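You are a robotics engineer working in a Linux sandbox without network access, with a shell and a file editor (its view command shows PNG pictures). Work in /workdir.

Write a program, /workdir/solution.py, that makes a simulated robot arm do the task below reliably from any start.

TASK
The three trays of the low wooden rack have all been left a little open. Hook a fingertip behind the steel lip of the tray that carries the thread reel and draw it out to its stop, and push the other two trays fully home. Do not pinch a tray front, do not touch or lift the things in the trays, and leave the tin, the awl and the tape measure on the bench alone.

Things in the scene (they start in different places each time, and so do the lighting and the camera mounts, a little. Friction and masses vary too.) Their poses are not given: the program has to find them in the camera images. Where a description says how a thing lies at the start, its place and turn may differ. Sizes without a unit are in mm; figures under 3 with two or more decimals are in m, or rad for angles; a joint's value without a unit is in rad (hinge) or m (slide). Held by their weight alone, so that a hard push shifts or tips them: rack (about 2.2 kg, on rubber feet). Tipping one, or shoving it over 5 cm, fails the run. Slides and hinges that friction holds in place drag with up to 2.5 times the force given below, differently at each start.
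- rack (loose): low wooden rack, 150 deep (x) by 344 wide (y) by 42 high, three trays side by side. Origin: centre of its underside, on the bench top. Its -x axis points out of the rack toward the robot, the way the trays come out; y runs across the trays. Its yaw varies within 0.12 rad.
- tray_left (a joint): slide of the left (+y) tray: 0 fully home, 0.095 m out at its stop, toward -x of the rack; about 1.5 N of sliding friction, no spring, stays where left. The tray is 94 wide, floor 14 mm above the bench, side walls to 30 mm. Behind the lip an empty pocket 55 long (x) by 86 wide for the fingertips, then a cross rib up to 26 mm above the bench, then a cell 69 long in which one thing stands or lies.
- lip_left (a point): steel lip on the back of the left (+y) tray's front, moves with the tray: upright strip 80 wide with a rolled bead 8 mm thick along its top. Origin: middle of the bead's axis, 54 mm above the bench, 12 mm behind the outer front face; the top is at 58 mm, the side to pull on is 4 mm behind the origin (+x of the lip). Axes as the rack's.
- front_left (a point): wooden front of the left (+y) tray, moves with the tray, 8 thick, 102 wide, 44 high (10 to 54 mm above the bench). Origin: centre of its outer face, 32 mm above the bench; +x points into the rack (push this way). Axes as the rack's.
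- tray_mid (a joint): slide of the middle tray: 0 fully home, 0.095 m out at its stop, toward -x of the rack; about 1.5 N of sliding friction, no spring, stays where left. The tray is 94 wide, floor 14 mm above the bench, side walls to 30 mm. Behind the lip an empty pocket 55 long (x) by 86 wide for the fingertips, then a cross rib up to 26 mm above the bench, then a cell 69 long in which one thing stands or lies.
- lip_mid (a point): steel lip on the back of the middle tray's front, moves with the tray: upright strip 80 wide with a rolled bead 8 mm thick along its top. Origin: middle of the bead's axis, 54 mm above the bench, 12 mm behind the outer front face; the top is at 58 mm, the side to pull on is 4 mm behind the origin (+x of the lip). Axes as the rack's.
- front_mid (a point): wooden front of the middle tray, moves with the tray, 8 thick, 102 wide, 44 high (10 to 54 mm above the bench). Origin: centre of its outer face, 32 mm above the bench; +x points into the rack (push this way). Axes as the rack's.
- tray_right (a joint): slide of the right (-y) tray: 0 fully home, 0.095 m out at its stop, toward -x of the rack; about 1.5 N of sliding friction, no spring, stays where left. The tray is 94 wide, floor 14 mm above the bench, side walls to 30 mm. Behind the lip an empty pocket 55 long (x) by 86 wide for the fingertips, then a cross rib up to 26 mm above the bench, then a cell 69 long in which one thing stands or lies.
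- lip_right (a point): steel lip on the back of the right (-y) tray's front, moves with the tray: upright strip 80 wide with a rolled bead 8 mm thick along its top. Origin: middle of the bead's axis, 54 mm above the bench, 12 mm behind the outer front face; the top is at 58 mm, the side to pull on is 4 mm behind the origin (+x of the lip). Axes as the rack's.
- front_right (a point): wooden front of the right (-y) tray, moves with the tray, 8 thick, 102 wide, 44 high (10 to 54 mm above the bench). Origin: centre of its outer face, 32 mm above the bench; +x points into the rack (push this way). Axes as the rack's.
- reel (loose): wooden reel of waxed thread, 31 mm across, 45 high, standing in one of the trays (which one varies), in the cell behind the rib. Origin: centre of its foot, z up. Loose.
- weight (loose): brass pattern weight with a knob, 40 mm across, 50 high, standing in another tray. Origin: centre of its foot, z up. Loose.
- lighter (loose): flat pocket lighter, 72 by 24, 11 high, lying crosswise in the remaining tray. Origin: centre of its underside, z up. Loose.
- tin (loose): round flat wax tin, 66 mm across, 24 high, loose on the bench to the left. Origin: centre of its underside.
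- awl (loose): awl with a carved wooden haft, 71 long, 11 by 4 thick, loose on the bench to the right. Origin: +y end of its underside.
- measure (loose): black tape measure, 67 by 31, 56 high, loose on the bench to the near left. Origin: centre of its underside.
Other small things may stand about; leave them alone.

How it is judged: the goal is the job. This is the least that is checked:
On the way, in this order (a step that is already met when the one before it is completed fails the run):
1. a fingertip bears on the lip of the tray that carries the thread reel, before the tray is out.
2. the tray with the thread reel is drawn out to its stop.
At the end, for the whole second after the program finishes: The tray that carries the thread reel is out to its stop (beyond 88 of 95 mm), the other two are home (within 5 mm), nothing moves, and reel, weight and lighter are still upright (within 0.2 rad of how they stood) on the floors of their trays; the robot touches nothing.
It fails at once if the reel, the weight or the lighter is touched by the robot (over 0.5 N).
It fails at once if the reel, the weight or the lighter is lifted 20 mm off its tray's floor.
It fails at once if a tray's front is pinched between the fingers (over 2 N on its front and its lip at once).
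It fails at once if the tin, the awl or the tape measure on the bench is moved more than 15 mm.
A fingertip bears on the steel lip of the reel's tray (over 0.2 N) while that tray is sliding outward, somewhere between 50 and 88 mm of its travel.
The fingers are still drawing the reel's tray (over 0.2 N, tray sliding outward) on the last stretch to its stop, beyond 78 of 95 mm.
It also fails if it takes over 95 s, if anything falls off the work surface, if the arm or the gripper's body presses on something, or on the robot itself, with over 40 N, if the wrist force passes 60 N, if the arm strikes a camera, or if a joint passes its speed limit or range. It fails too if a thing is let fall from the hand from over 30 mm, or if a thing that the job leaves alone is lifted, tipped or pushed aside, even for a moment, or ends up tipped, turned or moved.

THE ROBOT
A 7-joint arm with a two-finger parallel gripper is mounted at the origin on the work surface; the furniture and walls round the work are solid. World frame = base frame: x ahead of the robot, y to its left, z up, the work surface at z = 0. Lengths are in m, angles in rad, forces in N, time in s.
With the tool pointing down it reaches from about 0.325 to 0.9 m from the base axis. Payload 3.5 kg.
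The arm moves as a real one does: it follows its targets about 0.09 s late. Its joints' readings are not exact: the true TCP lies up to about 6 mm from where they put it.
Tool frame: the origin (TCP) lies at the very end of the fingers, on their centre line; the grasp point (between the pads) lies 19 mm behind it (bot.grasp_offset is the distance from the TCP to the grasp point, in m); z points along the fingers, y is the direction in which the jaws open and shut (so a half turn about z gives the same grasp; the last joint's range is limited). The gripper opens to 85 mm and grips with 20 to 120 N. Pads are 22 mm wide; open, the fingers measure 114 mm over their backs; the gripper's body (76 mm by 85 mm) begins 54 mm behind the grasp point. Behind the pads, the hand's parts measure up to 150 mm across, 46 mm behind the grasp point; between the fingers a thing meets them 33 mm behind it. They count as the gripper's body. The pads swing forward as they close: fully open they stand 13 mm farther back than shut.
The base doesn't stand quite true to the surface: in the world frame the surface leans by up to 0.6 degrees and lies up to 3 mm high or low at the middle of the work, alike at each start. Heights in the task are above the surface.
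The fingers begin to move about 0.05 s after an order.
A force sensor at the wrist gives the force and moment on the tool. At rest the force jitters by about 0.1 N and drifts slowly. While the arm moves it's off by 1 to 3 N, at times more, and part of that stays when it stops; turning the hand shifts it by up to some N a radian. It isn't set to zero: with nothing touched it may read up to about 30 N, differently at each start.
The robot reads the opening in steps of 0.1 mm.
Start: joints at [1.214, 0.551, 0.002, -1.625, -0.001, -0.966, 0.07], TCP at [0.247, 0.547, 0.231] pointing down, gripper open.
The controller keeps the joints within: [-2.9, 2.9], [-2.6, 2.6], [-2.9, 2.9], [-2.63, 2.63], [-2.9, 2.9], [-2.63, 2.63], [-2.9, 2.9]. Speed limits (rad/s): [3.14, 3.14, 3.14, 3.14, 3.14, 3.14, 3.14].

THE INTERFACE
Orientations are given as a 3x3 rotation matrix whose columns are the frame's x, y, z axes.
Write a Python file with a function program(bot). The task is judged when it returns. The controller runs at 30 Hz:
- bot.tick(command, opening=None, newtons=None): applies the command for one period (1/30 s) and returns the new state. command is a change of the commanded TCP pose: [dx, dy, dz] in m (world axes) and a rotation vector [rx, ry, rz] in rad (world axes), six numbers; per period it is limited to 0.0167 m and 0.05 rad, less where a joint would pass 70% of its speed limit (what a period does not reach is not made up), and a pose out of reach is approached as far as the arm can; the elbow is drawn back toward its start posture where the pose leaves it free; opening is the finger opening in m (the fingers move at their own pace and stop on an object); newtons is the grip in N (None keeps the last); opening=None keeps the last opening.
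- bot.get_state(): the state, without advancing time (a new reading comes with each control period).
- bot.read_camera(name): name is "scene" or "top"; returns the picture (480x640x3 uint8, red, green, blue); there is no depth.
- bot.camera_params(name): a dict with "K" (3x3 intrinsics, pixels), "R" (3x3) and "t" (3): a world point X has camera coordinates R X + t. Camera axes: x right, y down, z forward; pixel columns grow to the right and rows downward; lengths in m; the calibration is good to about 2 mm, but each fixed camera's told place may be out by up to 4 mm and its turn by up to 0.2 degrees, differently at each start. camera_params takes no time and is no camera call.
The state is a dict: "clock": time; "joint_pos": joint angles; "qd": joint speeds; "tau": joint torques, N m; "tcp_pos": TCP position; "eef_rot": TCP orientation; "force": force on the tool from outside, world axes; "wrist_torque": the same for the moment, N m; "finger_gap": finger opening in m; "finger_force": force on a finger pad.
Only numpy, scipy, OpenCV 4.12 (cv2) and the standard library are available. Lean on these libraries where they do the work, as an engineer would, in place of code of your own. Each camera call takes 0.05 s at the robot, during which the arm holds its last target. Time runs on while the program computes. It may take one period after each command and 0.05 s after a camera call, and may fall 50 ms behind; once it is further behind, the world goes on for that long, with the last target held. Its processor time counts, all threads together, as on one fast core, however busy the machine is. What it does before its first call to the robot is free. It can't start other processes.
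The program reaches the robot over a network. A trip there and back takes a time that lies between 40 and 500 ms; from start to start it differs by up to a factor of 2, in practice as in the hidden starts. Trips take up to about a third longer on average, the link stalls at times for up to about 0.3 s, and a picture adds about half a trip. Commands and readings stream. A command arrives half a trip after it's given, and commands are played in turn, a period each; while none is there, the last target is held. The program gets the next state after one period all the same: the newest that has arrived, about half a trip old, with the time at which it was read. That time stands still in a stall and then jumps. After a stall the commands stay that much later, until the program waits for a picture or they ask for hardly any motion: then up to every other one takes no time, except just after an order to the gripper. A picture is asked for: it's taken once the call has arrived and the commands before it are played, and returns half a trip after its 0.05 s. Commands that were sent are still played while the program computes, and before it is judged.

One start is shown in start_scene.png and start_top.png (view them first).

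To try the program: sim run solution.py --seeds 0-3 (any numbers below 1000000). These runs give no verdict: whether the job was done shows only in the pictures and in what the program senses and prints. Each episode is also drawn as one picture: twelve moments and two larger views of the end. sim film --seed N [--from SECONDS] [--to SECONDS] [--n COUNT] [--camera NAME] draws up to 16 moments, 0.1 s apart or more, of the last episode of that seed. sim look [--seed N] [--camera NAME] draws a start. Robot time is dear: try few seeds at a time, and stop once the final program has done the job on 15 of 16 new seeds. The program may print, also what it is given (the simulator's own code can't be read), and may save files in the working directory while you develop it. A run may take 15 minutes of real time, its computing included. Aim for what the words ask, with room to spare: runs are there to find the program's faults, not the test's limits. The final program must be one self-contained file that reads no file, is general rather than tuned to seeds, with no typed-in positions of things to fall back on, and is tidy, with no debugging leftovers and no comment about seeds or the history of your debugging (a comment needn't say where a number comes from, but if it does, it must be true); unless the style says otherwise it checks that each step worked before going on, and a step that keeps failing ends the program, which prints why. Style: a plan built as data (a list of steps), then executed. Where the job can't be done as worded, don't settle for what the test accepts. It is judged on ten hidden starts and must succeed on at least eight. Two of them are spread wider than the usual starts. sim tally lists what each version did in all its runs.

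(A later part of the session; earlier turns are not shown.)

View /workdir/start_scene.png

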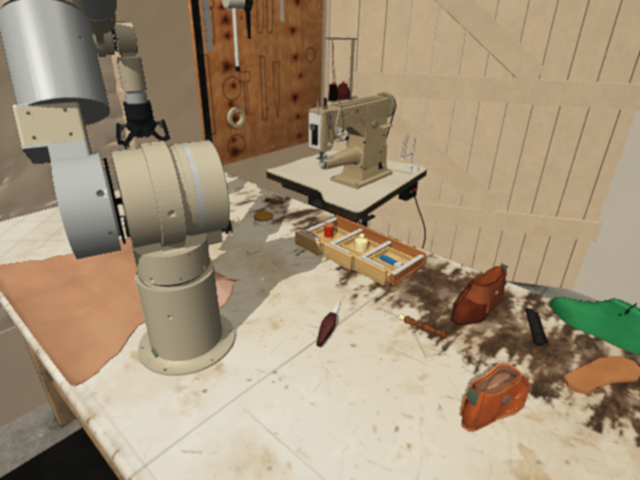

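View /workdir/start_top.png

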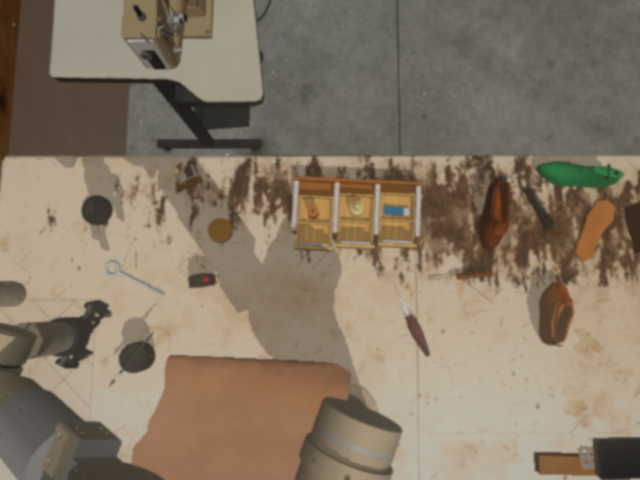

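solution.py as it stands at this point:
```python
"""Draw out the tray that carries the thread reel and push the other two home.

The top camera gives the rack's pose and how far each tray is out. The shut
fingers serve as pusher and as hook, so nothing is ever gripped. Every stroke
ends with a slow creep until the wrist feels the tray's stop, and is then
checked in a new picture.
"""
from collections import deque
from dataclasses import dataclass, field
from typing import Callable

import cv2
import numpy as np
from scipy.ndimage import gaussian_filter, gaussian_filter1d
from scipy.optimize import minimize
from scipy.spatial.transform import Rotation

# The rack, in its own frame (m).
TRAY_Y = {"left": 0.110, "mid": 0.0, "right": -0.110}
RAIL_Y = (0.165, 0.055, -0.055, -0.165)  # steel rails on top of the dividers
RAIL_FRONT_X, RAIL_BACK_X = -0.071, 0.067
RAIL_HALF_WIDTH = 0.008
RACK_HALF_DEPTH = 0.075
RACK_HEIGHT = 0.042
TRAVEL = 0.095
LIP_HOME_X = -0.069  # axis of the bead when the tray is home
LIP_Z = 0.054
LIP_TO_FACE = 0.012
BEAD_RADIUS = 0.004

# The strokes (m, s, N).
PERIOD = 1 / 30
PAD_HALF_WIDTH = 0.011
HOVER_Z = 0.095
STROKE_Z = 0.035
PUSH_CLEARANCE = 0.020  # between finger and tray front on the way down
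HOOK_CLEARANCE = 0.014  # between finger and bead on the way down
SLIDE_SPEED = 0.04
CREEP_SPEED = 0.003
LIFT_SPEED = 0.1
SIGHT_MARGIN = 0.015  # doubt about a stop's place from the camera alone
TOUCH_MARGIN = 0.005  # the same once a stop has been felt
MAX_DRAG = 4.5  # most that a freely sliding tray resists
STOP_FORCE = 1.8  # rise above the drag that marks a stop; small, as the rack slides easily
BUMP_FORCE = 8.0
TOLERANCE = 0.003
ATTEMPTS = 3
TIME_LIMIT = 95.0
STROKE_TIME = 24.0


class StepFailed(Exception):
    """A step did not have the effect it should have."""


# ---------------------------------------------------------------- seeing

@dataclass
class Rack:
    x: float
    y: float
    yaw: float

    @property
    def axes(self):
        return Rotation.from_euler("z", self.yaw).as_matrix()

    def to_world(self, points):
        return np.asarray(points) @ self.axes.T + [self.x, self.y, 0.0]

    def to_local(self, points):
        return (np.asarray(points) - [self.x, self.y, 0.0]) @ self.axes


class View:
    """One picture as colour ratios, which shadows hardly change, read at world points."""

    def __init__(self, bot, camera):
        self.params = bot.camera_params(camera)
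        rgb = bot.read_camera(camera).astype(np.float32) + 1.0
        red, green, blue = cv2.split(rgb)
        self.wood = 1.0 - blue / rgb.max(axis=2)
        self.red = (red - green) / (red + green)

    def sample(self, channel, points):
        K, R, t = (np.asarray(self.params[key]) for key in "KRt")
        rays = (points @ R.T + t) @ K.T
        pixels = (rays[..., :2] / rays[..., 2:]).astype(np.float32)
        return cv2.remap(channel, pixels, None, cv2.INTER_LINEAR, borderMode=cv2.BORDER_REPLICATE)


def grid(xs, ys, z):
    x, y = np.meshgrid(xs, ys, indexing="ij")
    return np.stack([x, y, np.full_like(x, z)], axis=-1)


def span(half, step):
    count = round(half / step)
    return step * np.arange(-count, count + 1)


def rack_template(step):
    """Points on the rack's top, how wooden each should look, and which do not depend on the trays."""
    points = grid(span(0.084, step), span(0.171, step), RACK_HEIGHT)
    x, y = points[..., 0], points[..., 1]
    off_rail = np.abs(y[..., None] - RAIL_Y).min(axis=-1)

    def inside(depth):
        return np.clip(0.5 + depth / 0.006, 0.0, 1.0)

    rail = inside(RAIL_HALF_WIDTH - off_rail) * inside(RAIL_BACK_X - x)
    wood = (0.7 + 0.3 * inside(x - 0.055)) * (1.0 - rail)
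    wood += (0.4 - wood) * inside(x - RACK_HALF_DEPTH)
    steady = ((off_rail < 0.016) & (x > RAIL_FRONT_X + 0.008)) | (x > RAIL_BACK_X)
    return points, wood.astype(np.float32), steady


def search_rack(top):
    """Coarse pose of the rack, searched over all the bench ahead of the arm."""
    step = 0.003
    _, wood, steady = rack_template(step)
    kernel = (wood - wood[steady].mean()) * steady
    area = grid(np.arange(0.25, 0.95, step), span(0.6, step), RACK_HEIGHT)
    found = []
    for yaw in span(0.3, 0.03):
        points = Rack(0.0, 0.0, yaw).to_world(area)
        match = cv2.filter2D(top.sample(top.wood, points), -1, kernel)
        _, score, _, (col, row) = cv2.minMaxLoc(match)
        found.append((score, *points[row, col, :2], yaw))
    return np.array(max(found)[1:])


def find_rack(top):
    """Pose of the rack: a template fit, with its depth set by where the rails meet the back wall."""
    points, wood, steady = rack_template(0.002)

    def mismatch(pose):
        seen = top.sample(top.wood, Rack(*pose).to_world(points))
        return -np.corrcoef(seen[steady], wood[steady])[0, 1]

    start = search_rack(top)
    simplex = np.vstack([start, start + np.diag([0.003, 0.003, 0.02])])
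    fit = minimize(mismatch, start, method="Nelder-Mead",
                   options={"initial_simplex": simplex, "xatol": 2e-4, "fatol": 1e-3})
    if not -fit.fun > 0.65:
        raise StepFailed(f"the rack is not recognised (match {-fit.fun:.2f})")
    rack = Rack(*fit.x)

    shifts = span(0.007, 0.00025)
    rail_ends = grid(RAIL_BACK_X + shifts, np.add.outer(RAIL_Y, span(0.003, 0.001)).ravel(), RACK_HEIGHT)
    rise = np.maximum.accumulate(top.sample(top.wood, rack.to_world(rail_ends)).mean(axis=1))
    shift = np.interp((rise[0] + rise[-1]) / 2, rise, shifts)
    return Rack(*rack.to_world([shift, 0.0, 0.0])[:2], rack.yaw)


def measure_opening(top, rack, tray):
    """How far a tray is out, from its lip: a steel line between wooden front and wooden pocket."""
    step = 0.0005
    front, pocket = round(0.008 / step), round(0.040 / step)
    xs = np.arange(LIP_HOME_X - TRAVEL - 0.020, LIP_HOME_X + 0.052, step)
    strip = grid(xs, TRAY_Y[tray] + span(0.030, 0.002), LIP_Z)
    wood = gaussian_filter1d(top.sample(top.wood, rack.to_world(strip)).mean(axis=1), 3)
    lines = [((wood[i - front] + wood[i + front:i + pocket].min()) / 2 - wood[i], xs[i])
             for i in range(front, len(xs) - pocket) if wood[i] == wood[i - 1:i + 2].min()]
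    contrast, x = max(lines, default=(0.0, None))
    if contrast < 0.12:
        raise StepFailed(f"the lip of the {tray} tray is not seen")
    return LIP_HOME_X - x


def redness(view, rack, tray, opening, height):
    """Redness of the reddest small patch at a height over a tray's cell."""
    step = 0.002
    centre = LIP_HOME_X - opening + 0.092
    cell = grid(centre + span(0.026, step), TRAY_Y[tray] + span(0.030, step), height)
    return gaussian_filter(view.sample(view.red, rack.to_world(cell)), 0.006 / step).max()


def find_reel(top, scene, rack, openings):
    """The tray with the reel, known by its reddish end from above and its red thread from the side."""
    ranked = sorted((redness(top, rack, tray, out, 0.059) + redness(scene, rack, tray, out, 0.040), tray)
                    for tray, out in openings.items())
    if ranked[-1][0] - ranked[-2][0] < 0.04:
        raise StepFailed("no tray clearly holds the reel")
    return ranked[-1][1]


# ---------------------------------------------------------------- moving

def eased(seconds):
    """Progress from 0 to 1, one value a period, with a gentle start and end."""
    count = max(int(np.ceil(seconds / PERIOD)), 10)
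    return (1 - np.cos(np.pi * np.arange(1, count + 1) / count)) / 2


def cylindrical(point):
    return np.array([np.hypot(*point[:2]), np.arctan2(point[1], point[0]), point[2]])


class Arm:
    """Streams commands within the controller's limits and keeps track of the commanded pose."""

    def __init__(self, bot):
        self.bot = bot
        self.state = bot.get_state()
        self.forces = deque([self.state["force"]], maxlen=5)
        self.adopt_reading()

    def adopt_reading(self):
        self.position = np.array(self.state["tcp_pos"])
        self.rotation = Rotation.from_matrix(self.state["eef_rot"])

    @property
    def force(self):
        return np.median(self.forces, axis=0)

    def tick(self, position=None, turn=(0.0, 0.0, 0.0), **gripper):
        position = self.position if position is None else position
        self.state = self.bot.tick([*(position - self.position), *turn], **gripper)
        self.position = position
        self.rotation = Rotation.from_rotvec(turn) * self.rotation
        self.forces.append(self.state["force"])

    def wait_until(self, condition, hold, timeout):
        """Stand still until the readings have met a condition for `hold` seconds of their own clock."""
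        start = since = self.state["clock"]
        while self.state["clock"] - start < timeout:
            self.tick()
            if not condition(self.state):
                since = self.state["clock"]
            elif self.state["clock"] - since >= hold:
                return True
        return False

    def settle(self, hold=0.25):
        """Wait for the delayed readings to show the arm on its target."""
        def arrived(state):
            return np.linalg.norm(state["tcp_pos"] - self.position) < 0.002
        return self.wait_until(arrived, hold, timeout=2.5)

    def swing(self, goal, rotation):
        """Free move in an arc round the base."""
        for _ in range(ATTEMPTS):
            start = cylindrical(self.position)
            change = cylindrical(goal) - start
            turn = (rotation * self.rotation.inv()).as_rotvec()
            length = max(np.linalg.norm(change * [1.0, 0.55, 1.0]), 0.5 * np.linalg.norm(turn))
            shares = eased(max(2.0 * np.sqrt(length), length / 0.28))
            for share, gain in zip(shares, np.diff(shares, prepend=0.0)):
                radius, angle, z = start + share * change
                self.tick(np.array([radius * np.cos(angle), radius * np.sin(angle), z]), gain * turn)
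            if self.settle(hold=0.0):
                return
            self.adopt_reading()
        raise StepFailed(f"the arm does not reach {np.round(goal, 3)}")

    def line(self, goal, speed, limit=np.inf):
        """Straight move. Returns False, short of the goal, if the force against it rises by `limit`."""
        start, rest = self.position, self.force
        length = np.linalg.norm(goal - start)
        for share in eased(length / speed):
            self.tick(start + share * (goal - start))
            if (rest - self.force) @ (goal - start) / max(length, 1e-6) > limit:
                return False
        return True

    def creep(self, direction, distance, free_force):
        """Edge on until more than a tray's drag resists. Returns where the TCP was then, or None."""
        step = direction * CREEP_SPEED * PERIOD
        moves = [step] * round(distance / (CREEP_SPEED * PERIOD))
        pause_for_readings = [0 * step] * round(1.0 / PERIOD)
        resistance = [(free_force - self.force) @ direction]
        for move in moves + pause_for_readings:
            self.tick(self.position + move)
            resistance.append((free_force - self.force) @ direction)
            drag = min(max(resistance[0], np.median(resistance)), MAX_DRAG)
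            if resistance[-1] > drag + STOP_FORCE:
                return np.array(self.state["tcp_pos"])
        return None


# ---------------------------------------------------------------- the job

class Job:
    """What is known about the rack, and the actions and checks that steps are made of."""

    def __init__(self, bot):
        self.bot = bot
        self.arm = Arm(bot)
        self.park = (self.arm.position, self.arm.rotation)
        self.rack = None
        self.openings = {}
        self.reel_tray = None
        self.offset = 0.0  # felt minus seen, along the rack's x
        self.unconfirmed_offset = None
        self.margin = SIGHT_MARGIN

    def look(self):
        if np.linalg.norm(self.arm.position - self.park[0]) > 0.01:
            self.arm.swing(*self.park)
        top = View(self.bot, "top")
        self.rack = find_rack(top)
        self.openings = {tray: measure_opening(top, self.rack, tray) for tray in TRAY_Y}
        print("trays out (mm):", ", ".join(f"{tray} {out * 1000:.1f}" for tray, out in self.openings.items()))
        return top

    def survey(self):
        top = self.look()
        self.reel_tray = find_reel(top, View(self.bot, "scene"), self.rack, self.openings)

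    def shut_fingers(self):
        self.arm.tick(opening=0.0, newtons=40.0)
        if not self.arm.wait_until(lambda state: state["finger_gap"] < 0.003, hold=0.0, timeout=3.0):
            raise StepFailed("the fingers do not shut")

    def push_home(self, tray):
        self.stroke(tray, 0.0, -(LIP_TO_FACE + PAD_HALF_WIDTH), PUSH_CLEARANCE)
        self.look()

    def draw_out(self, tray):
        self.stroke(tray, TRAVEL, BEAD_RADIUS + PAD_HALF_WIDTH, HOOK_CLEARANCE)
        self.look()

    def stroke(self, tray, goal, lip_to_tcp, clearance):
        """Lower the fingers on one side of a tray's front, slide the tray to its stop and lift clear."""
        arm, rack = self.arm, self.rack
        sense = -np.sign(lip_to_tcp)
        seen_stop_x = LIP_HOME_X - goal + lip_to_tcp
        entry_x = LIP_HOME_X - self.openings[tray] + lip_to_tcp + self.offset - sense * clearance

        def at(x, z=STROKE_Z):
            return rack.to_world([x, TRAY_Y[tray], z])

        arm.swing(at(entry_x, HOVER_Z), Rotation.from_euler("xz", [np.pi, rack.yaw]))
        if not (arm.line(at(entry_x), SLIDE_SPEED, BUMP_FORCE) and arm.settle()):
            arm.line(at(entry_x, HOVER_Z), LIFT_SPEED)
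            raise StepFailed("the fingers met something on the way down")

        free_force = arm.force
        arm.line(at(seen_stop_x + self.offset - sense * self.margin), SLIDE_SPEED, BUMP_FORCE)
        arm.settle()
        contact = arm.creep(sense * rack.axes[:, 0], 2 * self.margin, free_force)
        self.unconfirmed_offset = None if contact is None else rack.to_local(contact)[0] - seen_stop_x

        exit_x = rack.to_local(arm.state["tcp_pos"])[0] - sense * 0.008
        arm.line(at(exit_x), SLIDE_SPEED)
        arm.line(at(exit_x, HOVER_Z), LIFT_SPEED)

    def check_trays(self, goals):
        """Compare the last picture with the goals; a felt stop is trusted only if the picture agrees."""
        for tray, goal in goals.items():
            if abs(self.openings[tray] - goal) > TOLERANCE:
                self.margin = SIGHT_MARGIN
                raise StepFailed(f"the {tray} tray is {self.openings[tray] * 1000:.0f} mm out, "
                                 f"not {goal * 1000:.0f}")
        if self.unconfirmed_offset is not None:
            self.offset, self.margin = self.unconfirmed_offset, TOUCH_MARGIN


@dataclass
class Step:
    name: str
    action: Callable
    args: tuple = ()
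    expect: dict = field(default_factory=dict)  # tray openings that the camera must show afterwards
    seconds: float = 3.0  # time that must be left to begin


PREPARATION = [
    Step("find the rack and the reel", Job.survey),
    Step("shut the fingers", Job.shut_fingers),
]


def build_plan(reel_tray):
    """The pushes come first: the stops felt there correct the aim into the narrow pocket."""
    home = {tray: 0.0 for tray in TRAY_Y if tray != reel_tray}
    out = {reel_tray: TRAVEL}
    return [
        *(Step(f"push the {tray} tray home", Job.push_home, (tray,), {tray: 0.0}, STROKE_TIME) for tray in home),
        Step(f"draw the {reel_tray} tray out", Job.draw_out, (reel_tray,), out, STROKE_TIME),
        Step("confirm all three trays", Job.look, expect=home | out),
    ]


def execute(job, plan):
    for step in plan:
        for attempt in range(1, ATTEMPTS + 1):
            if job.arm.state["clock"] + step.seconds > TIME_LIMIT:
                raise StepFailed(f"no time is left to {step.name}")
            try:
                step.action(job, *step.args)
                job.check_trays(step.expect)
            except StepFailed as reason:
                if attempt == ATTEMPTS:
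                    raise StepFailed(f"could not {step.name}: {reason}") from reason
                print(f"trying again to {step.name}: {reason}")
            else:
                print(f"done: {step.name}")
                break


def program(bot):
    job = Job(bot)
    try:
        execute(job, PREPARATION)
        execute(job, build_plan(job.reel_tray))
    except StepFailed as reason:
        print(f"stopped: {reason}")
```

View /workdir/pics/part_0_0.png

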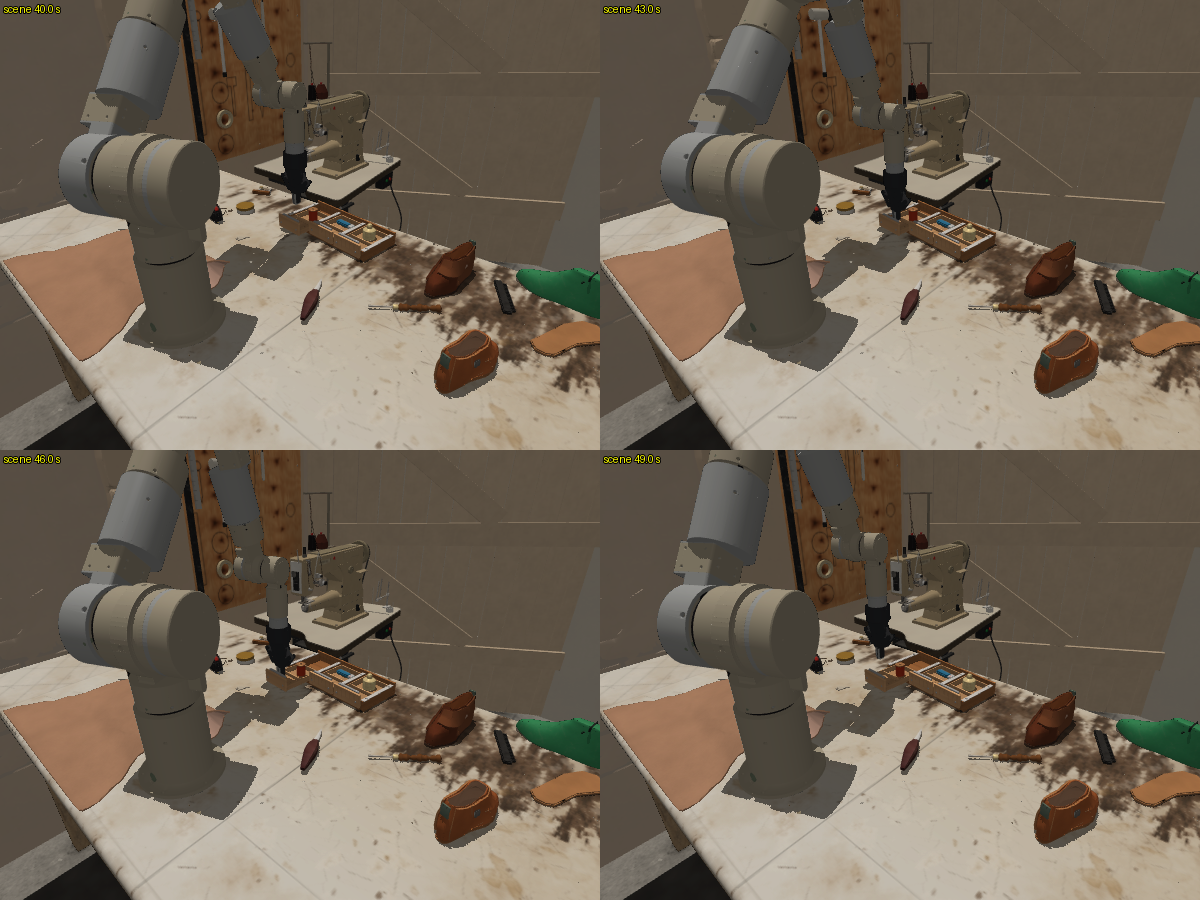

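```bash
cd /workdir; python3 - <<'E'
s=open('solution.py').read()
def r(a,b):
    global s
    assert s.count(a)==1,a
    s=s.replace(a,b)
r('job.arm.state["clock"] + step','job.bot.get_state()["clock"] + step')
r('''        print("trays out (mm):", ", ".join(f"{tray} {out * 1000:.1f}" for tray, out in self.openings.items()))
''','''        trays = ", ".join(f"{tray} {out * 1000:.1f}" for tray, out in self.openings.items())
        print(f"rack at ({self.rack.x:.4f}, {self.rack.y:.4f}), yaw {self.rack.yaw:.3f}; mm out: {trays}")
''')
r('''    def look(self):
''','''    def look(self):
        """Take the arm out of the top camera's way and measure the rack and its trays."""
''')
open('solution.py','w').write(s)
E
sim run solution.py --seeds 100-103 | tee r1.txt | grep -v "done: \(find\|shut\|push\)"
```

```text
seed 100: ran (52.4 s, 0.79 s of it while the program computed)
  peaks (forces smoothed over 0.04 s; joint_speed as a share of its limit): {'wrist_N': 14.31, 'joint_speed': 0.2}
  printed:
    rack at (0.5757, 0.0146), yaw -0.111; mm out: left 41.5, mid 32.5, right 37.0
    rack at (0.5757, 0.0146), yaw -0.110; mm out: left -0.0, mid 32.5, right 37.0
    rack at (0.5757, 0.0146), yaw -0.110; mm out: left -0.0, mid 32.5, right -0.0
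    rack at (0.5756, 0.0145), yaw -0.110; mm out: left -0.0, mid 95.0, right -0.0
    done: draw the mid tray out
    rack at (0.5757, 0.0145), yaw -0.110; mm out: left -0.0, mid 95.0, right -0.0
    done: confirm all three trays
seed 101: ran (49.88 s, 0.88 s of it while the program computed)
  peaks (forces smoothed over 0.04 s; joint_speed as a share of its limit): {'wrist_N': 11.92, 'joint_speed': 0.22}
  printed:
    rack at (0.5947, -0.0361), yaw 0.023; mm out: left 24.5, mid 40.0, right 39.0
    rack at (0.5947, -0.0361), yaw 0.023; mm out: left 25.0, mid -0.0, right 39.0
    rack at (0.5947, -0.0363), yaw 0.023; mm out: left 25.0, mid -0.0, right 0.5
    rack at (0.5944, -0.0363), yaw 0.026; mm out: left 95.0, mid 0.5, right 0.5
    done: draw the left tray out
    rack at (0.5944, -0.0364), yaw 0.026; mm out: left 95.0, mid 0.5, right 0.5
    done: confirm all three trays
seed 102: ran (49.07 s, 0.79 s of it while the program computed)
  peaks (forces smoothed over 0.04 s; joint_speed as a share of its limit): {'wrist_N': 12.55, 'joint_speed': 0.2}
  printed:
    rack at (0.5388, -0.0134), yaw -0.046; mm out: left 34.5, mid 29.5, right 40.0
    rack at (0.5388, -0.0134), yaw -0.047; mm out: left 34.5, mid 0.5, right 40.0
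    rack at (0.5389, -0.0134), yaw -0.046; mm out: left 34.5, mid 0.5, right 1.0
    rack at (0.5388, -0.0136), yaw -0.045; mm out: left 95.0, mid 0.5, right 1.0
    done: draw the left tray out
    rack at (0.5389, -0.0136), yaw -0.046; mm out: left 95.0, mid 0.5, right 1.0
    done: confirm all three trays
seed 103: ran (53.77 s, 0.83 s of it while the program computed)
  peaks (forces smoothed over 0.04 s; joint_speed as a share of its limit): {'wrist_N': 14.11, 'joint_speed': 0.21}
  printed:
    rack at (0.5490, 0.0358), yaw 0.083; mm out: left 39.0, mid 20.5, right 25.0
    rack at (0.5490, 0.0360), yaw 0.083; mm out: left 0.5, mid 20.5, right 25.0
    rack at (0.5490, 0.0360), yaw 0.083; mm out: left 0.5, mid 0.5, right 25.0
    rack at (0.5482, 0.0360), yaw 0.082; mm out: left -0.0, mid -0.0, right 95.0
    done: draw the right tray out
    rack at (0.5483, 0.0360), yaw 0.082; mm out: left -0.0, mid -0.0, right 95.0
    done: confirm all three trays
seed 100 drawn, picture: /workdir/pics/film_15_100.png
seed 101 drawn, picture: /workdir/pics/film_15_101.png
seed 102 drawn, picture: /workdir/pics/film_15_102.png
seed 103 drawn, picture: /workdir/pics/film_15_103.png
4 run
```

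```bash
cd /workdir; for r in 104-107 108-111 112-115; do sim run solution.py --seeds $r > r_$r.txt; awk '/^seed .*(ran|fail)|peaks|again|stopped|rror|confirm/{print; if($0~/^seed/)n=0} /rack at/{n++; if(n==1||n>=5)print}' r_$r.txt; if grep -q "stopped\|again\|rror" r_$r.txt; then break; fi; done; ls pics | grep film
```

```text
seed 104: ran (53.92 s, 0.92 s of it while the program computed)
  peaks (forces smoothed over 0.04 s; joint_speed as a share of its limit): {'wrist_N': 12.85, 'joint_speed': 0.21}
    rack at (0.5861, -0.0101), yaw -0.088; mm out: left 26.5, mid 35.5, right 35.5
    rack at (0.5861, -0.0100), yaw -0.088; mm out: left -0.5, mid -0.5, right 94.5
    done: confirm all three trays
seed 105: ran (48.52 s, 1.04 s of it while the program computed)
  peaks (forces smoothed over 0.04 s; joint_speed as a share of its limit): {'wrist_N': 13.28, 'joint_speed': 0.2}
    rack at (0.5464, 0.0472), yaw -0.004; mm out: left 27.5, mid 23.0, right 39.0
    rack at (0.5465, 0.0470), yaw -0.004; mm out: left 0.5, mid 95.0, right -0.0
    done: confirm all three trays
seed 106: ran (52.83 s, 0.81 s of it while the program computed)
  peaks (forces smoothed over 0.04 s; joint_speed as a share of its limit): {'wrist_N': 12.73, 'joint_speed': 0.22}
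    rack at (0.6088, -0.0562), yaw -0.009; mm out: left 39.5, mid 20.0, right 24.5
    rack at (0.6084, -0.0563), yaw -0.006; mm out: left 93.5, mid -1.5, right -1.0
    done: confirm all three trays
seed 107: ran (55.18 s, 0.84 s of it while the program computed)
  peaks (forces smoothed over 0.04 s; joint_speed as a share of its limit): {'wrist_N': 12.43, 'joint_speed': 0.23}
    rack at (0.5353, -0.0580), yaw 0.055; mm out: left 30.0, mid 20.0, right 28.0
    rack at (0.5344, -0.0583), yaw 0.059; mm out: left 95.0, mid -0.0, right -0.0
    done: confirm all three trays
seed 108: ran (49.37 s, 0.82 s of it while the program computed)
  peaks (forces smoothed over 0.04 s; joint_speed as a share of its limit): {'wrist_N': 11.39, 'joint_speed': 0.22}
    rack at (0.5824, -0.0697), yaw -0.038; mm out: left 24.0, mid 20.0, right 29.5
    rack at (0.5823, -0.0698), yaw -0.036; mm out: left 95.5, mid -0.0, right -0.0
    done: confirm all three trays
seed 109: ran (50.76 s, 0.78 s of it while the program computed)
  peaks (forces smoothed over 0.04 s; joint_speed as a share of its limit): {'wrist_N': 12.4, 'joint_speed': 0.21}
    rack at (0.5339, 0.0856), yaw -0.039; mm out: left 33.0, mid 23.0, right 22.0
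    rack at (0.5339, 0.0857), yaw -0.039; mm out: left 0.5, mid 0.5, right 95.5
    done: confirm all three trays
seed 110: ran (50.6 s, 0.8 s of it while the program computed)
  peaks (forces smoothed over 0.04 s; joint_speed as a share of its limit): {'wrist_N': 11.17, 'joint_speed': 0.2}
    rack at (0.5594, 0.0533), yaw 0.000; mm out: left 23.0, mid 38.5, right 19.0
    rack at (0.5593, 0.0532), yaw 0.002; mm out: left 94.5, mid -0.5, right -0.0
    done: confirm all three trays
seed 111: ran (48.32 s, 0.77 s of it while the program computed)
  peaks (forces smoothed over 0.04 s; joint_speed as a share of its limit): {'wrist_N': 12.3, 'joint_speed': 0.21}
    rack at (0.5907, -0.0006), yaw 0.035; mm out: left 35.0, mid 19.5, right 36.0
    rack at (0.5904, -0.0006), yaw 0.037; mm out: left 93.5, mid -1.0, right -1.0
    done: confirm all three trays
seed 112: ran (54.38 s, 0.85 s of it while the program computed)
  peaks (forces smoothed over 0.04 s; joint_speed as a share of its limit): {'wrist_N': 14.95, 'joint_speed': 0.19}
    rack at (0.6057, 0.1220), yaw -0.117; mm out: left 20.5, mid 30.5, right 38.0
    rack at (0.6045, 0.1224), yaw -0.114; mm out: left 95.0, mid -0.0, right -0.0
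    done: confirm all three trays
seed 113: ran (54.17 s, 0.88 s of it while the program computed)
  peaks (forces smoothed over 0.04 s; joint_speed as a share of its limit): {'wrist_N': 13.36, 'joint_speed': 0.24}
    rack at (0.5534, -0.1547), yaw 0.025; mm out: left 29.5, mid 42.5, right 30.5
    rack at (0.5534, -0.1549), yaw 0.025; mm out: left 95.0, mid 0.5, right 0.5
    done: confirm all three trays
seed 114: ran (59.17 s, 0.93 s of it while the program computed)
  peaks (forces smoothed over 0.04 s; joint_speed as a share of its limit): {'wrist_N': 12.04, 'joint_speed': 0.26}
    rack at (0.5819, -0.1668), yaw 0.046; mm out: left 32.5, mid 33.0, right 28.0
    rack at (0.5811, -0.1670), yaw 0.048; mm out: left 94.5, mid -0.5, right -0.5
    done: confirm all three trays
seed 115: ran (40.03 s, 0.6 s of it while the program computed)
  peaks (forces smoothed over 0.04 s; joint_speed as a share of its limit): {'wrist_N': 5.06, 'joint_speed': 0.16}
    rack at (0.5847, 0.0632), yaw 0.070; mm out: left 18.0, mid 20.5, right 32.0
    trying again to push the left tray home: the left tray is 15 mm out, not 0
    trying again to push the left tray home: the left tray is 12 mm out, not 0
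    stopped: could not push the left tray home: the left tray is 10 mm out, not 0
film_10_28.png
film_11_14.png
film_15_100.png
film_15_101.png
film_15_102.png
film_15_103.png
film_19_104.png
film_19_105.png
film_19_106.png
film_19_107.png
film_23_108.png
film_23_109.png
film_23_110.png
film_23_111.png
film_27_112.png
film_27_113.png
film_27_114.png
film_27_115.png
film_8_0.png
film_8_1.png
film_9_0.png
```

```bash
cd /workdir; cp solution.py tested_version.py; sed -n '/seed 115: ran/,/stopped/p' r_112-115.txt; for s in $(seq 100 115); do sim film --seed $s --n 2 --camera top; done > parts.txt; head -3 parts.txt; python3 -c "
import cv2,numpy as np
T=[]
for l in open('parts.txt'):
    im=cv2.imread(l.split()[-1]); h,w=im.shape[:2]
    a,b=im[:,:w//2],im[:,w//2:]
    a,b=[cv2.resize(x,(640,480))[140:370,160:540] for x in (a,b)]
    T.append(np.hstack([b,cv2.convertScaleAbs(cv2.absdiff(a,b),alpha=4)]))
print(im.shape)
cv2.imwrite('z.png',np.vstack([np.hstack(T[i:i+2]) for i in range(0,16,2)]))"
```

View /workdir/z.png

```text
seed 115: ran (40.03 s, 0.6 s of it while the program computed)
  peaks (forces smoothed over 0.04 s; joint_speed as a share of its limit): {'wrist_N': 5.06, 'joint_speed': 0.16}
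  printed:
    rack at (0.5847, 0.0632), yaw 0.070; mm out: left 18.0, mid 20.5, right 32.0
    done: find the rack and the reel
    done: shut the fingers
    rack at (0.5847, 0.0632), yaw 0.069; mm out: left 15.0, mid 20.5, right 32.0
    trying again to push the left tray home: the left tray is 15 mm out, not 0
    rack at (0.5847, 0.0632), yaw 0.070; mm out: left 12.5, mid 20.5, right 32.0
    trying again to push the left tray home: the left tray is 12 mm out, not 0
    rack at (0.5847, 0.0632), yaw 0.069; mm out: left 10.5, mid 20.5, right 32.0
    stopped: could not push the left tray home: the left tray is 10 mm out, not 0
picture: /workdir/pics/part_1_100.png
picture: /workdir/pics/part_2_101.png
picture: /workdir/pics/part_3_102.png
(450, 1200, 3)
```

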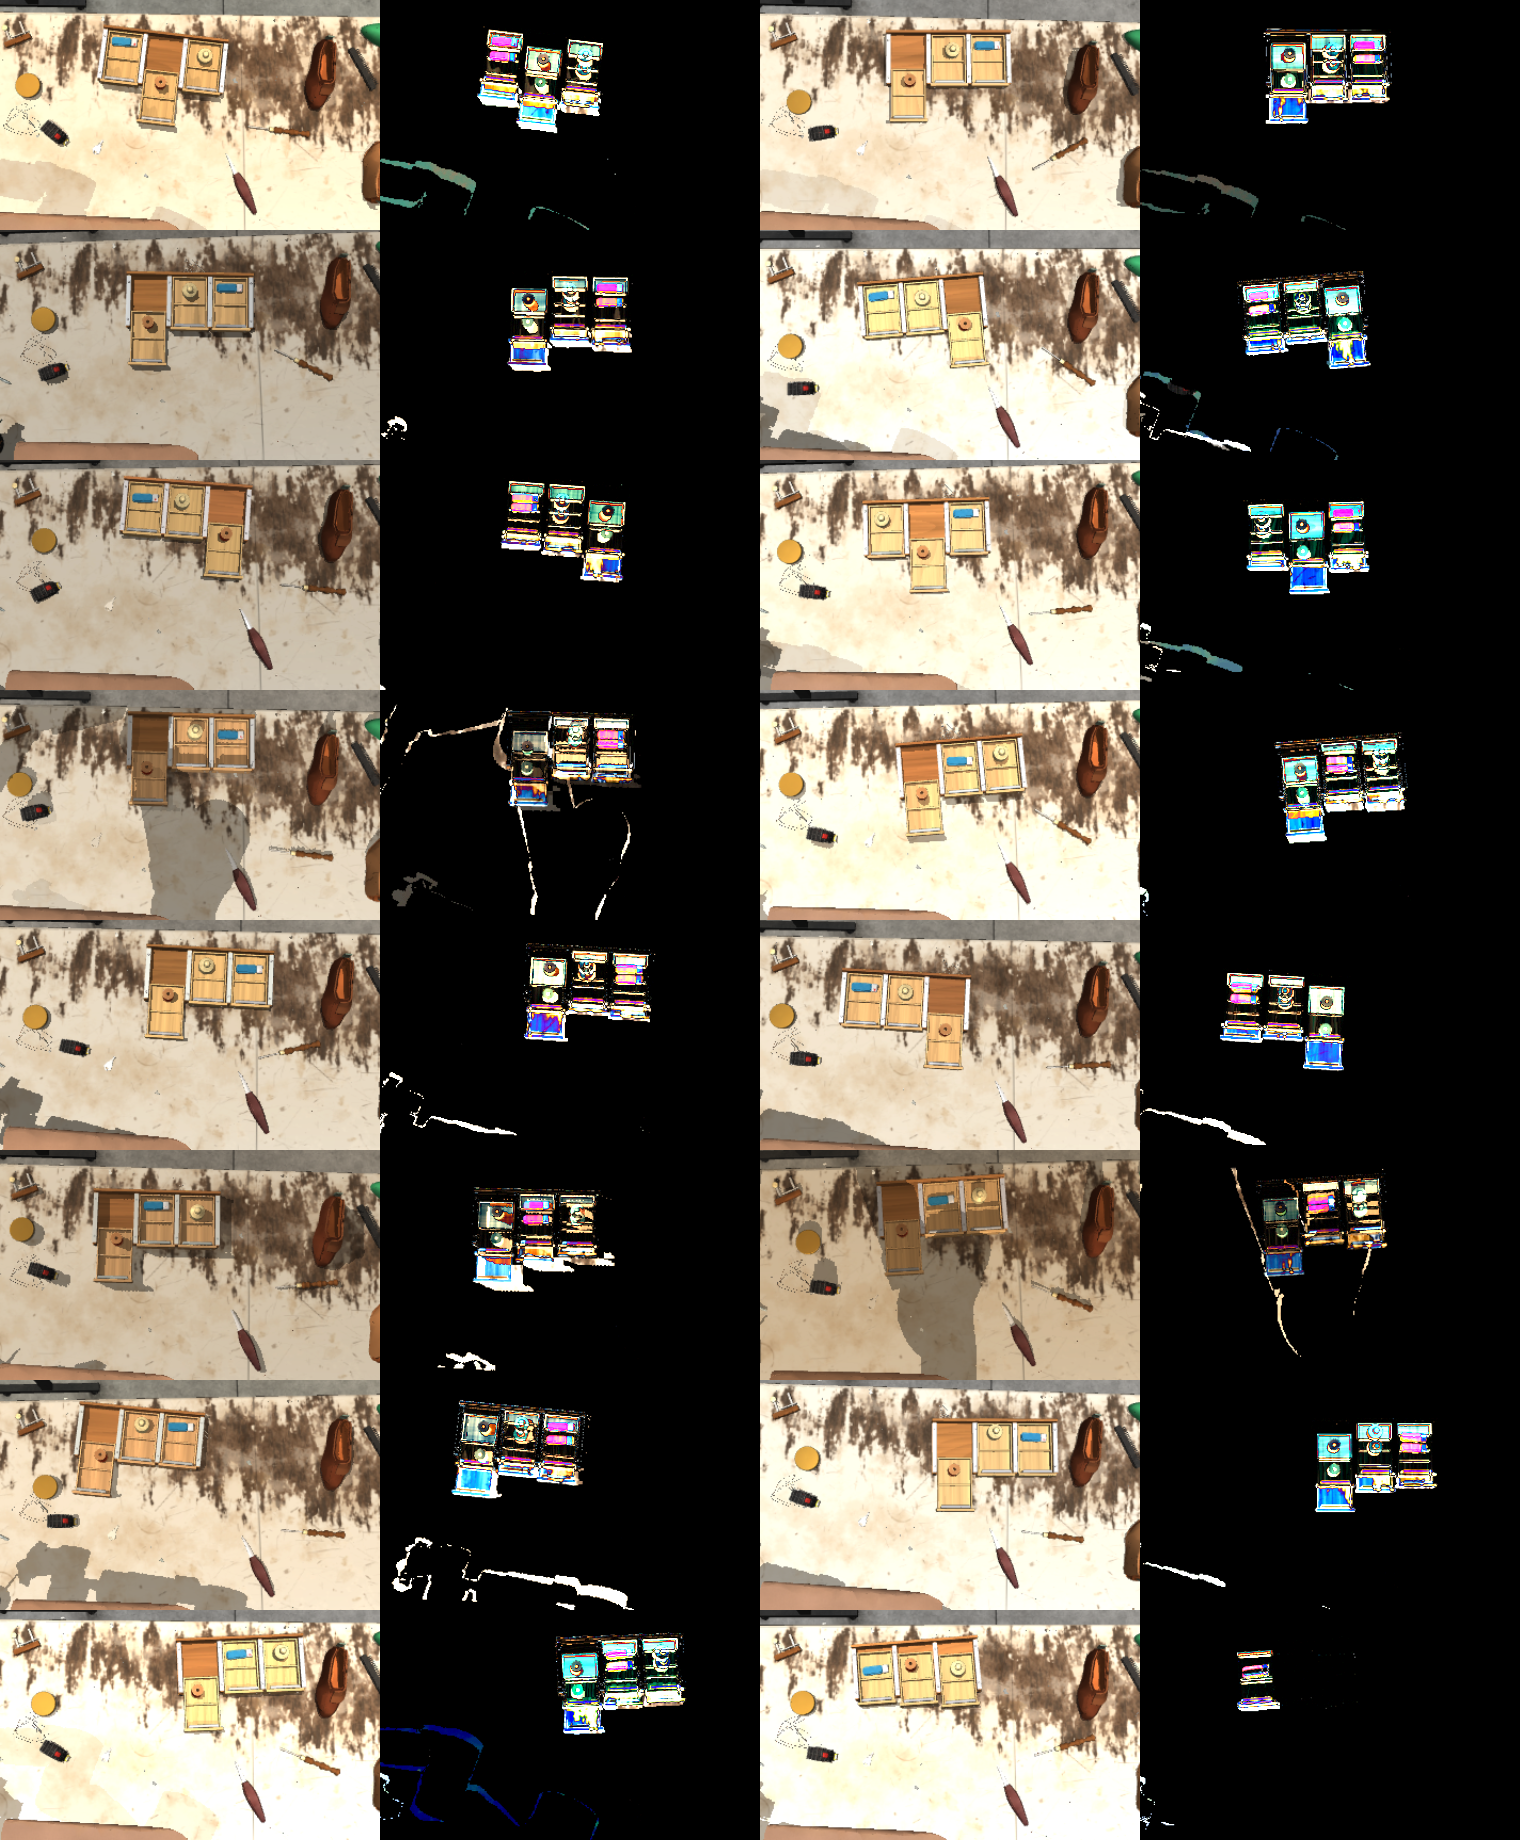

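```bash
cd /workdir; python3 - <<'E'
s=open('solution.py').read()
def r(a,b):
    global s
    assert s.count(a)==1,a
    s=s.replace(a,b)
r("MAX_DRAG = 4.5 ","MIN_DRAG = 1.0  # below this the fingers are not yet on the tray\nMAX_DRAG = 4.5 ")
r('''        """Edge on until more than a tray's drag resists. Returns where the TCP was then, or None."""
''','''        """Edge on until more than a tray's drag resists. Returns where the TCP was then, or None.

        The drag is measured if the fingers bear on the tray from the outset; otherwise the most is assumed.
        """
''')
r('''            drag = min(max(resistance[0], np.median(resistance)), MAX_DRAG)
''','''            drag = np.clip(np.median(resistance), least_drag, MAX_DRAG)
''')
r('''        for move in moves + pause''','''        least_drag = resistance[0] if MIN_DRAG < resistance[0] < MAX_DRAG else MAX_DRAG
        for move in moves + pause''')
open('solution.py','w').write(s)
E
diff tested_version.py solution.py
cat > offline.py <<'E'
import pickle,io,contextlib,numpy as np,solution as new,tested_version as old
from collections import deque
class Replay:
    def __init__(s,f): s.L,s.I=pickle.load(open(f,'rb')); s.i=s.j=0; s.err=0; s.sum=np.zeros(3)
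    def get_state(s): return s.L[max(s.i-1,0)][1]
    def camera_params(s,c): return s.I[s.j][2]
    def read_camera(s,c): s.j+=1; return s.I[s.j-1][1]
    def tick(s,c,**k): s.i+=1; s.C.append(c); return s.L[min(s.i,len(s.L))-1][1]
for f in ('119200853','119059288','125061775'):
    C=[]
    for m in (old,new):
        b=Replay(f'data/run_{f}.pkl'); b.C=[]
        with contextlib.redirect_stdout(io.StringIO()) as o: m.program(b)
        C.append(np.array(b.C))
    print('replay',f,len(b.L),C[0].shape,'identical',np.array_equal(*C),o.getvalue().splitlines()[-1])
class Mock:
    def __init__(s,r,q,off,drag,lag,slip):
        s.r=r;s.q=dict(zip(new.TRAY_Y,q));s.off=off;s.drag=drag;s.slip=slip;s.x=.57;s.t=0
        s.p=np.array([.246,.547,.231]);s.c=s.p.copy();s.side=None;s.Q=deque([s.read(0)]*lag)
    def read(s,f): return dict(clock=s.t,tcp_pos=s.p.copy(),eef_rot=np.diag([1.,-1,-1]),force=np.array([f+5,0,0])+s.r.normal(0,.15,3),finger_gap=0)
    def get_state(s): return s.Q[0]
    def tick(s,c,**k):
        s.t+=1/30;s.c+=c[:3];s.p+=.35*(s.c-s.p);f=0;K=2000
        if s.p[2]<.056:
            n=min(s.q,key=lambda n:abs(new.TRAY_Y[n]-s.p[1]));d=s.p[0]-(s.x+s.off-.069-s.q[n])
            if s.side is None: s.side=1 if d<0 else -1; assert d<-.023 or .015<d<.044
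            pen=max(0,d+.023 if s.side>0 else .015-d)
            q=np.clip(s.q[n]-s.side*max(0,pen-s.drag/K),0,.095);pen-=abs(q-s.q[n]);s.q[n]=q
            sl=max(0,pen-s.slip/K);s.x+=s.side*sl;f=-s.side*K*(pen-sl)
        else:s.side=None
        s.Q.append(s.read(f));return s.Q.popleft()
def run(m,seed,*a):
    b=Mock(np.random.default_rng(seed),*a)
    def view(bot,c): b.t+=.8
    m.View=view;m.find_rack=lambda t:m.Rack(b.x,0,0);m.measure_opening=lambda t,r,n:b.q[n];m.find_reel=lambda *a:'mid'
    with contextlib.redirect_stdout(io.StringIO()) as o:m.program(b)
    return b.q['left']<.003 and b.q['right']<.003 and b.q['mid']>.092,b.t,abs(b.x-.57),o.getvalue()
for m in (old,new): print(m.__name__,run(m,0,[.018,.0205,.032],.005,3,20,8)[3])
r=np.random.default_rng(1);A=[(r.uniform(.014,.045,3),r.uniform(-.01,.012),r.uniform(1.5,4.3),r.integers(8,28),r.uniform(7,14)) for _ in range(150)]
for m in (old,new):
    R=[run(m,i,*a) for i,a in enumerate(A)];print(m.__name__,sum(x[0] for x in R),'/150 tmax',max(x[1] for x in R),'shift',max(x[2] for x in R),'retried',sum('again' in x[3] for x in R))
E
timeout 900 python3 offline.py; sim tally; sed -n '180,400p' solution.py
```

```text
42a43
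> MIN_DRAG = 1.0  # below this the fingers are not yet on the tray
268c269,272
<         """Edge on until more than a tray's drag resists. Returns where the TCP was then, or None."""
---
>         """Edge on until more than a tray's drag resists. Returns where the TCP was then, or None.
> 
>         The drag is measured if the fingers bear on the tray from the outset; otherwise the most is assumed.
>         """
272a277
>         least_drag = resistance[0] if MIN_DRAG < resistance[0] < MAX_DRAG else MAX_DRAG
276c281
<             drag = min(max(resistance[0], np.median(resistance)), MAX_DRAG)
---
>             drag = np.clip(np.median(resistance), least_drag, MAX_DRAG)
replay 119200853 1416 (1416, 6) identical True done: confirm all three trays
replay 119059288 1312 (1312, 6) identical True done: confirm all three trays
replay 125061775 1422 (1422, 6) identical True done: confirm all three trays
tested_version rack at (0.5700, 0.0000), yaw 0.000; mm out: left 18.0, mid 20.5, right 32.0
done: find the rack and the reel
done: shut the fingers
rack at (0.5700, 0.0000), yaw 0.000; mm out: left 16.4, mid 20.5, right 32.0
trying again to push the left tray home: the left tray is 16 mm out, not 0
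rack at (0.5700, 0.0000), yaw 0.000; mm out: left 14.8, mid 20.5, right 32.0
trying again to push the left tray home: the left tray is 15 mm out, not 0
rack at (0.5700, 0.0000), yaw 0.000; mm out: left 13.1, mid 20.5, right 32.0
stopped: could not push the left tray home: the left tray is 13 mm out, not 0

solution rack at (0.5700, 0.0000), yaw 0.000; mm out: left 18.0, mid 20.5, right 32.0
done: find the rack and the reel
done: shut the fingers
rack at (0.5715, 0.0000), yaw 0.000; mm out: left 0.0, mid 20.5, right 32.0
done: push the left tray home
rack at (0.5721, 0.0000), yaw 0.000; mm out: left 0.0, mid 20.5, right 0.0
done: push the right tray home
rack at (0.5721, 0.0000), yaw 0.000; mm out: left 0.0, mid 95.0, right 0.0
done: draw the mid tray out
rack at (0.5721, 0.0000), yaw 0.000; mm out: left 0.0, mid 95.0, right 0.0
done: confirm all three trays

tested_version 133 /150 tmax 59.59999999999926 shift 0.003735104523786892 retried 17
solution 150 /150 tmax 65.96666666666566 shift 0.003735104523786892 retried 1
version 1, cap.py: 6 runs, on seeds 0-5; peak wrist force 0 N, highest fall 0 mm, largest shift of a thing to be left alone 0 mm
version 2, dev.py: 2 runs, on seeds 0-1; peak wrist force 21 N, highest fall 0 mm, largest shift of a thing to be left alone 0 mm
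version 3, dev.py: 3 runs, on seeds 0,14,28; peak wrist force 15 N, highest fall 0 mm, largest shift of a thing to be left alone 0 mm
version 4, solution.py: 16 runs, on seeds 100-115; peak wrist force 15 N, highest fall 0 mm, largest shift of a thing to be left alone 0 mm
The program as it stands hasn't run.
def find_reel(top, scene, rack, openings):
    """The tray with the reel, known by its reddish end from above and its red thread from the side."""
    ranked = sorted((redness(top, rack, tray, out, 0.059) + redness(scene, rack, tray, out, 0.040), tray)
                    for tray, out in openings.items())
    if ranked[-1][0] - ranked[-2][0] < 0.04:
        raise StepFailed("no tray clearly holds the reel")
    return ranked[-1][1]


# ---------------------------------------------------------------- moving

def eased(seconds):
    """Progress from 0 to 1, one value a period, with a gentle start and end."""
    count = max(int(np.ceil(seconds / PERIOD)), 10)
    return (1 - np.cos(np.pi * np.arange(1, count + 1) / count)) / 2


def cylindrical(point):
    return np.array([np.hypot(*point[:2]), np.arctan2(point[1], point[0]), point[2]])


class Arm:
    """Streams commands within the controller's limits and keeps track of the commanded pose."""

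    def __init__(self, bot):
        self.bot = bot
        self.state = bot.get_state()
        self.forces = deque([self.state["force"]], maxlen=5)
        self.adopt_reading()

    def adopt_reading(self):
        self.position = np.array(self.state["tcp_pos"])
        self.rotation = Rotation.from_matrix(self.state["eef_rot"])

    @property
    def force(self):
        return np.median(self.forces, axis=0)

    def tick(self, position=None, turn=(0.0, 0.0, 0.0), **gripper):
        position = self.position if position is None else position
        self.state = self.bot.tick([*(position - self.position), *turn], **gripper)
        self.position = position
        self.rotation = Rotation.from_rotvec(turn) * self.rotation
        self.forces.append(self.state["force"])

    def wait_until(self, condition, hold, timeout):
        """Stand still until the readings have met a condition for `hold` seconds of their own clock."""
        start = since = self.state["clock"]
        while self.state["clock"] - start < timeout:
            self.tick()
            if not condition(self.state):
                since = self.state["clock"]
            elif self.state["clock"] - since >= hold:
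                return True
        return False

    def settle(self, hold=0.25):
        """Wait for the delayed readings to show the arm on its target."""
        def arrived(state):
            return np.linalg.norm(state["tcp_pos"] - self.position) < 0.002
        return self.wait_until(arrived, hold, timeout=2.5)

    def swing(self, goal, rotation):
        """Free move in an arc round the base."""
        for _ in range(ATTEMPTS):
            start = cylindrical(self.position)
            change = cylindrical(goal) - start
            turn = (rotation * self.rotation.inv()).as_rotvec()
            length = max(np.linalg.norm(change * [1.0, 0.55, 1.0]), 0.5 * np.linalg.norm(turn))
            shares = eased(max(2.0 * np.sqrt(length), length / 0.28))
            for share, gain in zip(shares, np.diff(shares, prepend=0.0)):
                radius, angle, z = start + share * change
                self.tick(np.array([radius * np.cos(angle), radius * np.sin(angle), z]), gain * turn)
            if self.settle(hold=0.0):
                return
            self.adopt_reading()
        raise StepFailed(f"the arm does not reach {np.round(goal, 3)}")

    def line(self, goal, speed, limit=np.inf):
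        """Straight move. Returns False, short of the goal, if the force against it rises by `limit`."""
        start, rest = self.position, self.force
        length = np.linalg.norm(goal - start)
        for share in eased(length / speed):
            self.tick(start + share * (goal - start))
            if (rest - self.force) @ (goal - start) / max(length, 1e-6) > limit:
                return False
        return True

    def creep(self, direction, distance, free_force):
        """Edge on until more than a tray's drag resists. Returns where the TCP was then, or None.

        The drag is measured if the fingers bear on the tray from the outset; otherwise the most is assumed.
        """
        step = direction * CREEP_SPEED * PERIOD
        moves = [step] * round(distance / (CREEP_SPEED * PERIOD))
        pause_for_readings = [0 * step] * round(1.0 / PERIOD)
        resistance = [(free_force - self.force) @ direction]
        least_drag = resistance[0] if MIN_DRAG < resistance[0] < MAX_DRAG else MAX_DRAG
        for move in moves + pause_for_readings:
            self.tick(self.position + move)
            resistance.append((free_force - self.force) @ direction)
            drag = np.clip(np.median(resistance), least_drag, MAX_DRAG)
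            if resistance[-1] > drag + STOP_FORCE:
                return np.array(self.state["tcp_pos"])
        return None


# ---------------------------------------------------------------- the job

class Job:
    """What is known about the rack, and the actions and checks that steps are made of."""

    def __init__(self, bot):
        self.bot = bot
        self.arm = Arm(bot)
        self.park = (self.arm.position, self.arm.rotation)
        self.rack = None
        self.openings = {}
        self.reel_tray = None
        self.offset = 0.0  # felt minus seen, along the rack's x
        self.unconfirmed_offset = None
        self.margin = SIGHT_MARGIN

    def look(self):
        """Take the arm out of the top camera's way and measure the rack and its trays."""
        if np.linalg.norm(self.arm.position - self.park[0]) > 0.01:
            self.arm.swing(*self.park)
        top = View(self.bot, "top")
        self.rack = find_rack(top)
        self.openings = {tray: measure_opening(top, self.rack, tray) for tray in TRAY_Y}
        trays = ", ".join(f"{tray} {out * 1000:.1f}" for tray, out in self.openings.items())
        print(f"rack at ({self.rack.x:.4f}, {self.rack.y:.4f}), yaw {self.rack.yaw:.3f}; mm out: {trays}")
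        return top

    def survey(self):
        top = self.look()
        self.reel_tray = find_reel(top, View(self.bot, "scene"), self.rack, self.openings)

    def shut_fingers(self):
        self.arm.tick(opening=0.0, newtons=40.0)
        if not self.arm.wait_until(lambda state: state["finger_gap"] < 0.003, hold=0.0, timeout=3.0):
            raise StepFailed("the fingers do not shut")

    def push_home(self, tray):
        self.stroke(tray, 0.0, -(LIP_TO_FACE + PAD_HALF_WIDTH), PUSH_CLEARANCE)
        self.look()

    def draw_out(self, tray):
        self.stroke(tray, TRAVEL, BEAD_RADIUS + PAD_HALF_WIDTH, HOOK_CLEARANCE)
        self.look()

    def stroke(self, tray, goal, lip_to_tcp, clearance):
        """Lower the fingers on one side of a tray's front, slide the tray to its stop and lift clear."""
        arm, rack = self.arm, self.rack
        sense = -np.sign(lip_to_tcp)
        seen_stop_x = LIP_HOME_X - goal + lip_to_tcp
        entry_x = LIP_HOME_X - self.openings[tray] + lip_to_tcp + self.offset - sense * clearance

        def at(x, z=STROKE_Z):
            return rack.to_world([x, TRAY_Y[tray], z])

        arm.swing(at(entry_x, HOVER_Z), Rotation.from_euler("xz", [np.pi, rack.yaw]))
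        if not (arm.line(at(entry_x), SLIDE_SPEED, BUMP_FORCE) and arm.settle()):
            arm.line(at(entry_x, HOVER_Z), LIFT_SPEED)
            raise StepFailed("the fingers met something on the way down")

        free_force = arm.force
        arm.line(at(seen_stop_x + self.offset - sense * self.margin), SLIDE_SPEED, BUMP_FORCE)
        arm.settle()
        contact = arm.creep(sense * rack.axes[:, 0], 2 * self.margin, free_force)
        self.unconfirmed_offset = None if contact is None else rack.to_local(contact)[0] - seen_stop_x

        exit_x = rack.to_local(arm.state["tcp_pos"])[0] - sense * 0.008
        arm.line(at(exit_x), SLIDE_SPEED)
        arm.line(at(exit_x, HOVER_Z), LIFT_SPEED)

    def check_trays(self, goals):
        """Compare the last picture with the goals; a felt stop is trusted only if the picture agrees."""
        for tray, goal in goals.items():
            if abs(self.openings[tray] - goal) > TOLERANCE:
                self.margin = SIGHT_MARGIN
                raise StepFailed(f"the {tray} tray is {self.openings[tray] * 1000:.0f} mm out, "
                                 f"not {goal * 1000:.0f}")
        if self.unconfirmed_offset is not None:
            self.offset, self.margin = self.unconfirmed_offset, TOUCH_MARGIN


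@dataclass
class Step:
    name: str
    action: Callable
    args: tuple = ()
    expect: dict = field(default_factory=dict)  # tray openings that the camera must show afterwards
    seconds: float = 3.0  # time that must be left to begin


PREPARATION = [
    Step("find the rack and the reel", Job.survey),
    Step("shut the fingers", Job.shut_fingers),
]


def build_plan(reel_tray):
    """The pushes come first: the stops felt there correct the aim into the narrow pocket."""
    home = {tray: 0.0 for tray in TRAY_Y if tray != reel_tray}
    out = {reel_tray: TRAVEL}
    return [
        *(Step(f"push the {tray} tray home", Job.push_home, (tray,), {tray: 0.0}, STROKE_TIME) for tray in home),
        Step(f"draw the {reel_tray} tray out", Job.draw_out, (reel_tray,), out, STROKE_TIME),
        Step("confirm all three trays", Job.look, expect=home | out),
    ]


def execute(job, plan):
    for step in plan:
        for attempt in range(1, ATTEMPTS + 1):
            if job.bot.get_state()["clock"] + step.seconds > TIME_LIMIT:
                raise StepFailed(f"no time is left to {step.name}")
            try:
                step.action(job, *step.args)
                job.check_trays(step.expect)
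```

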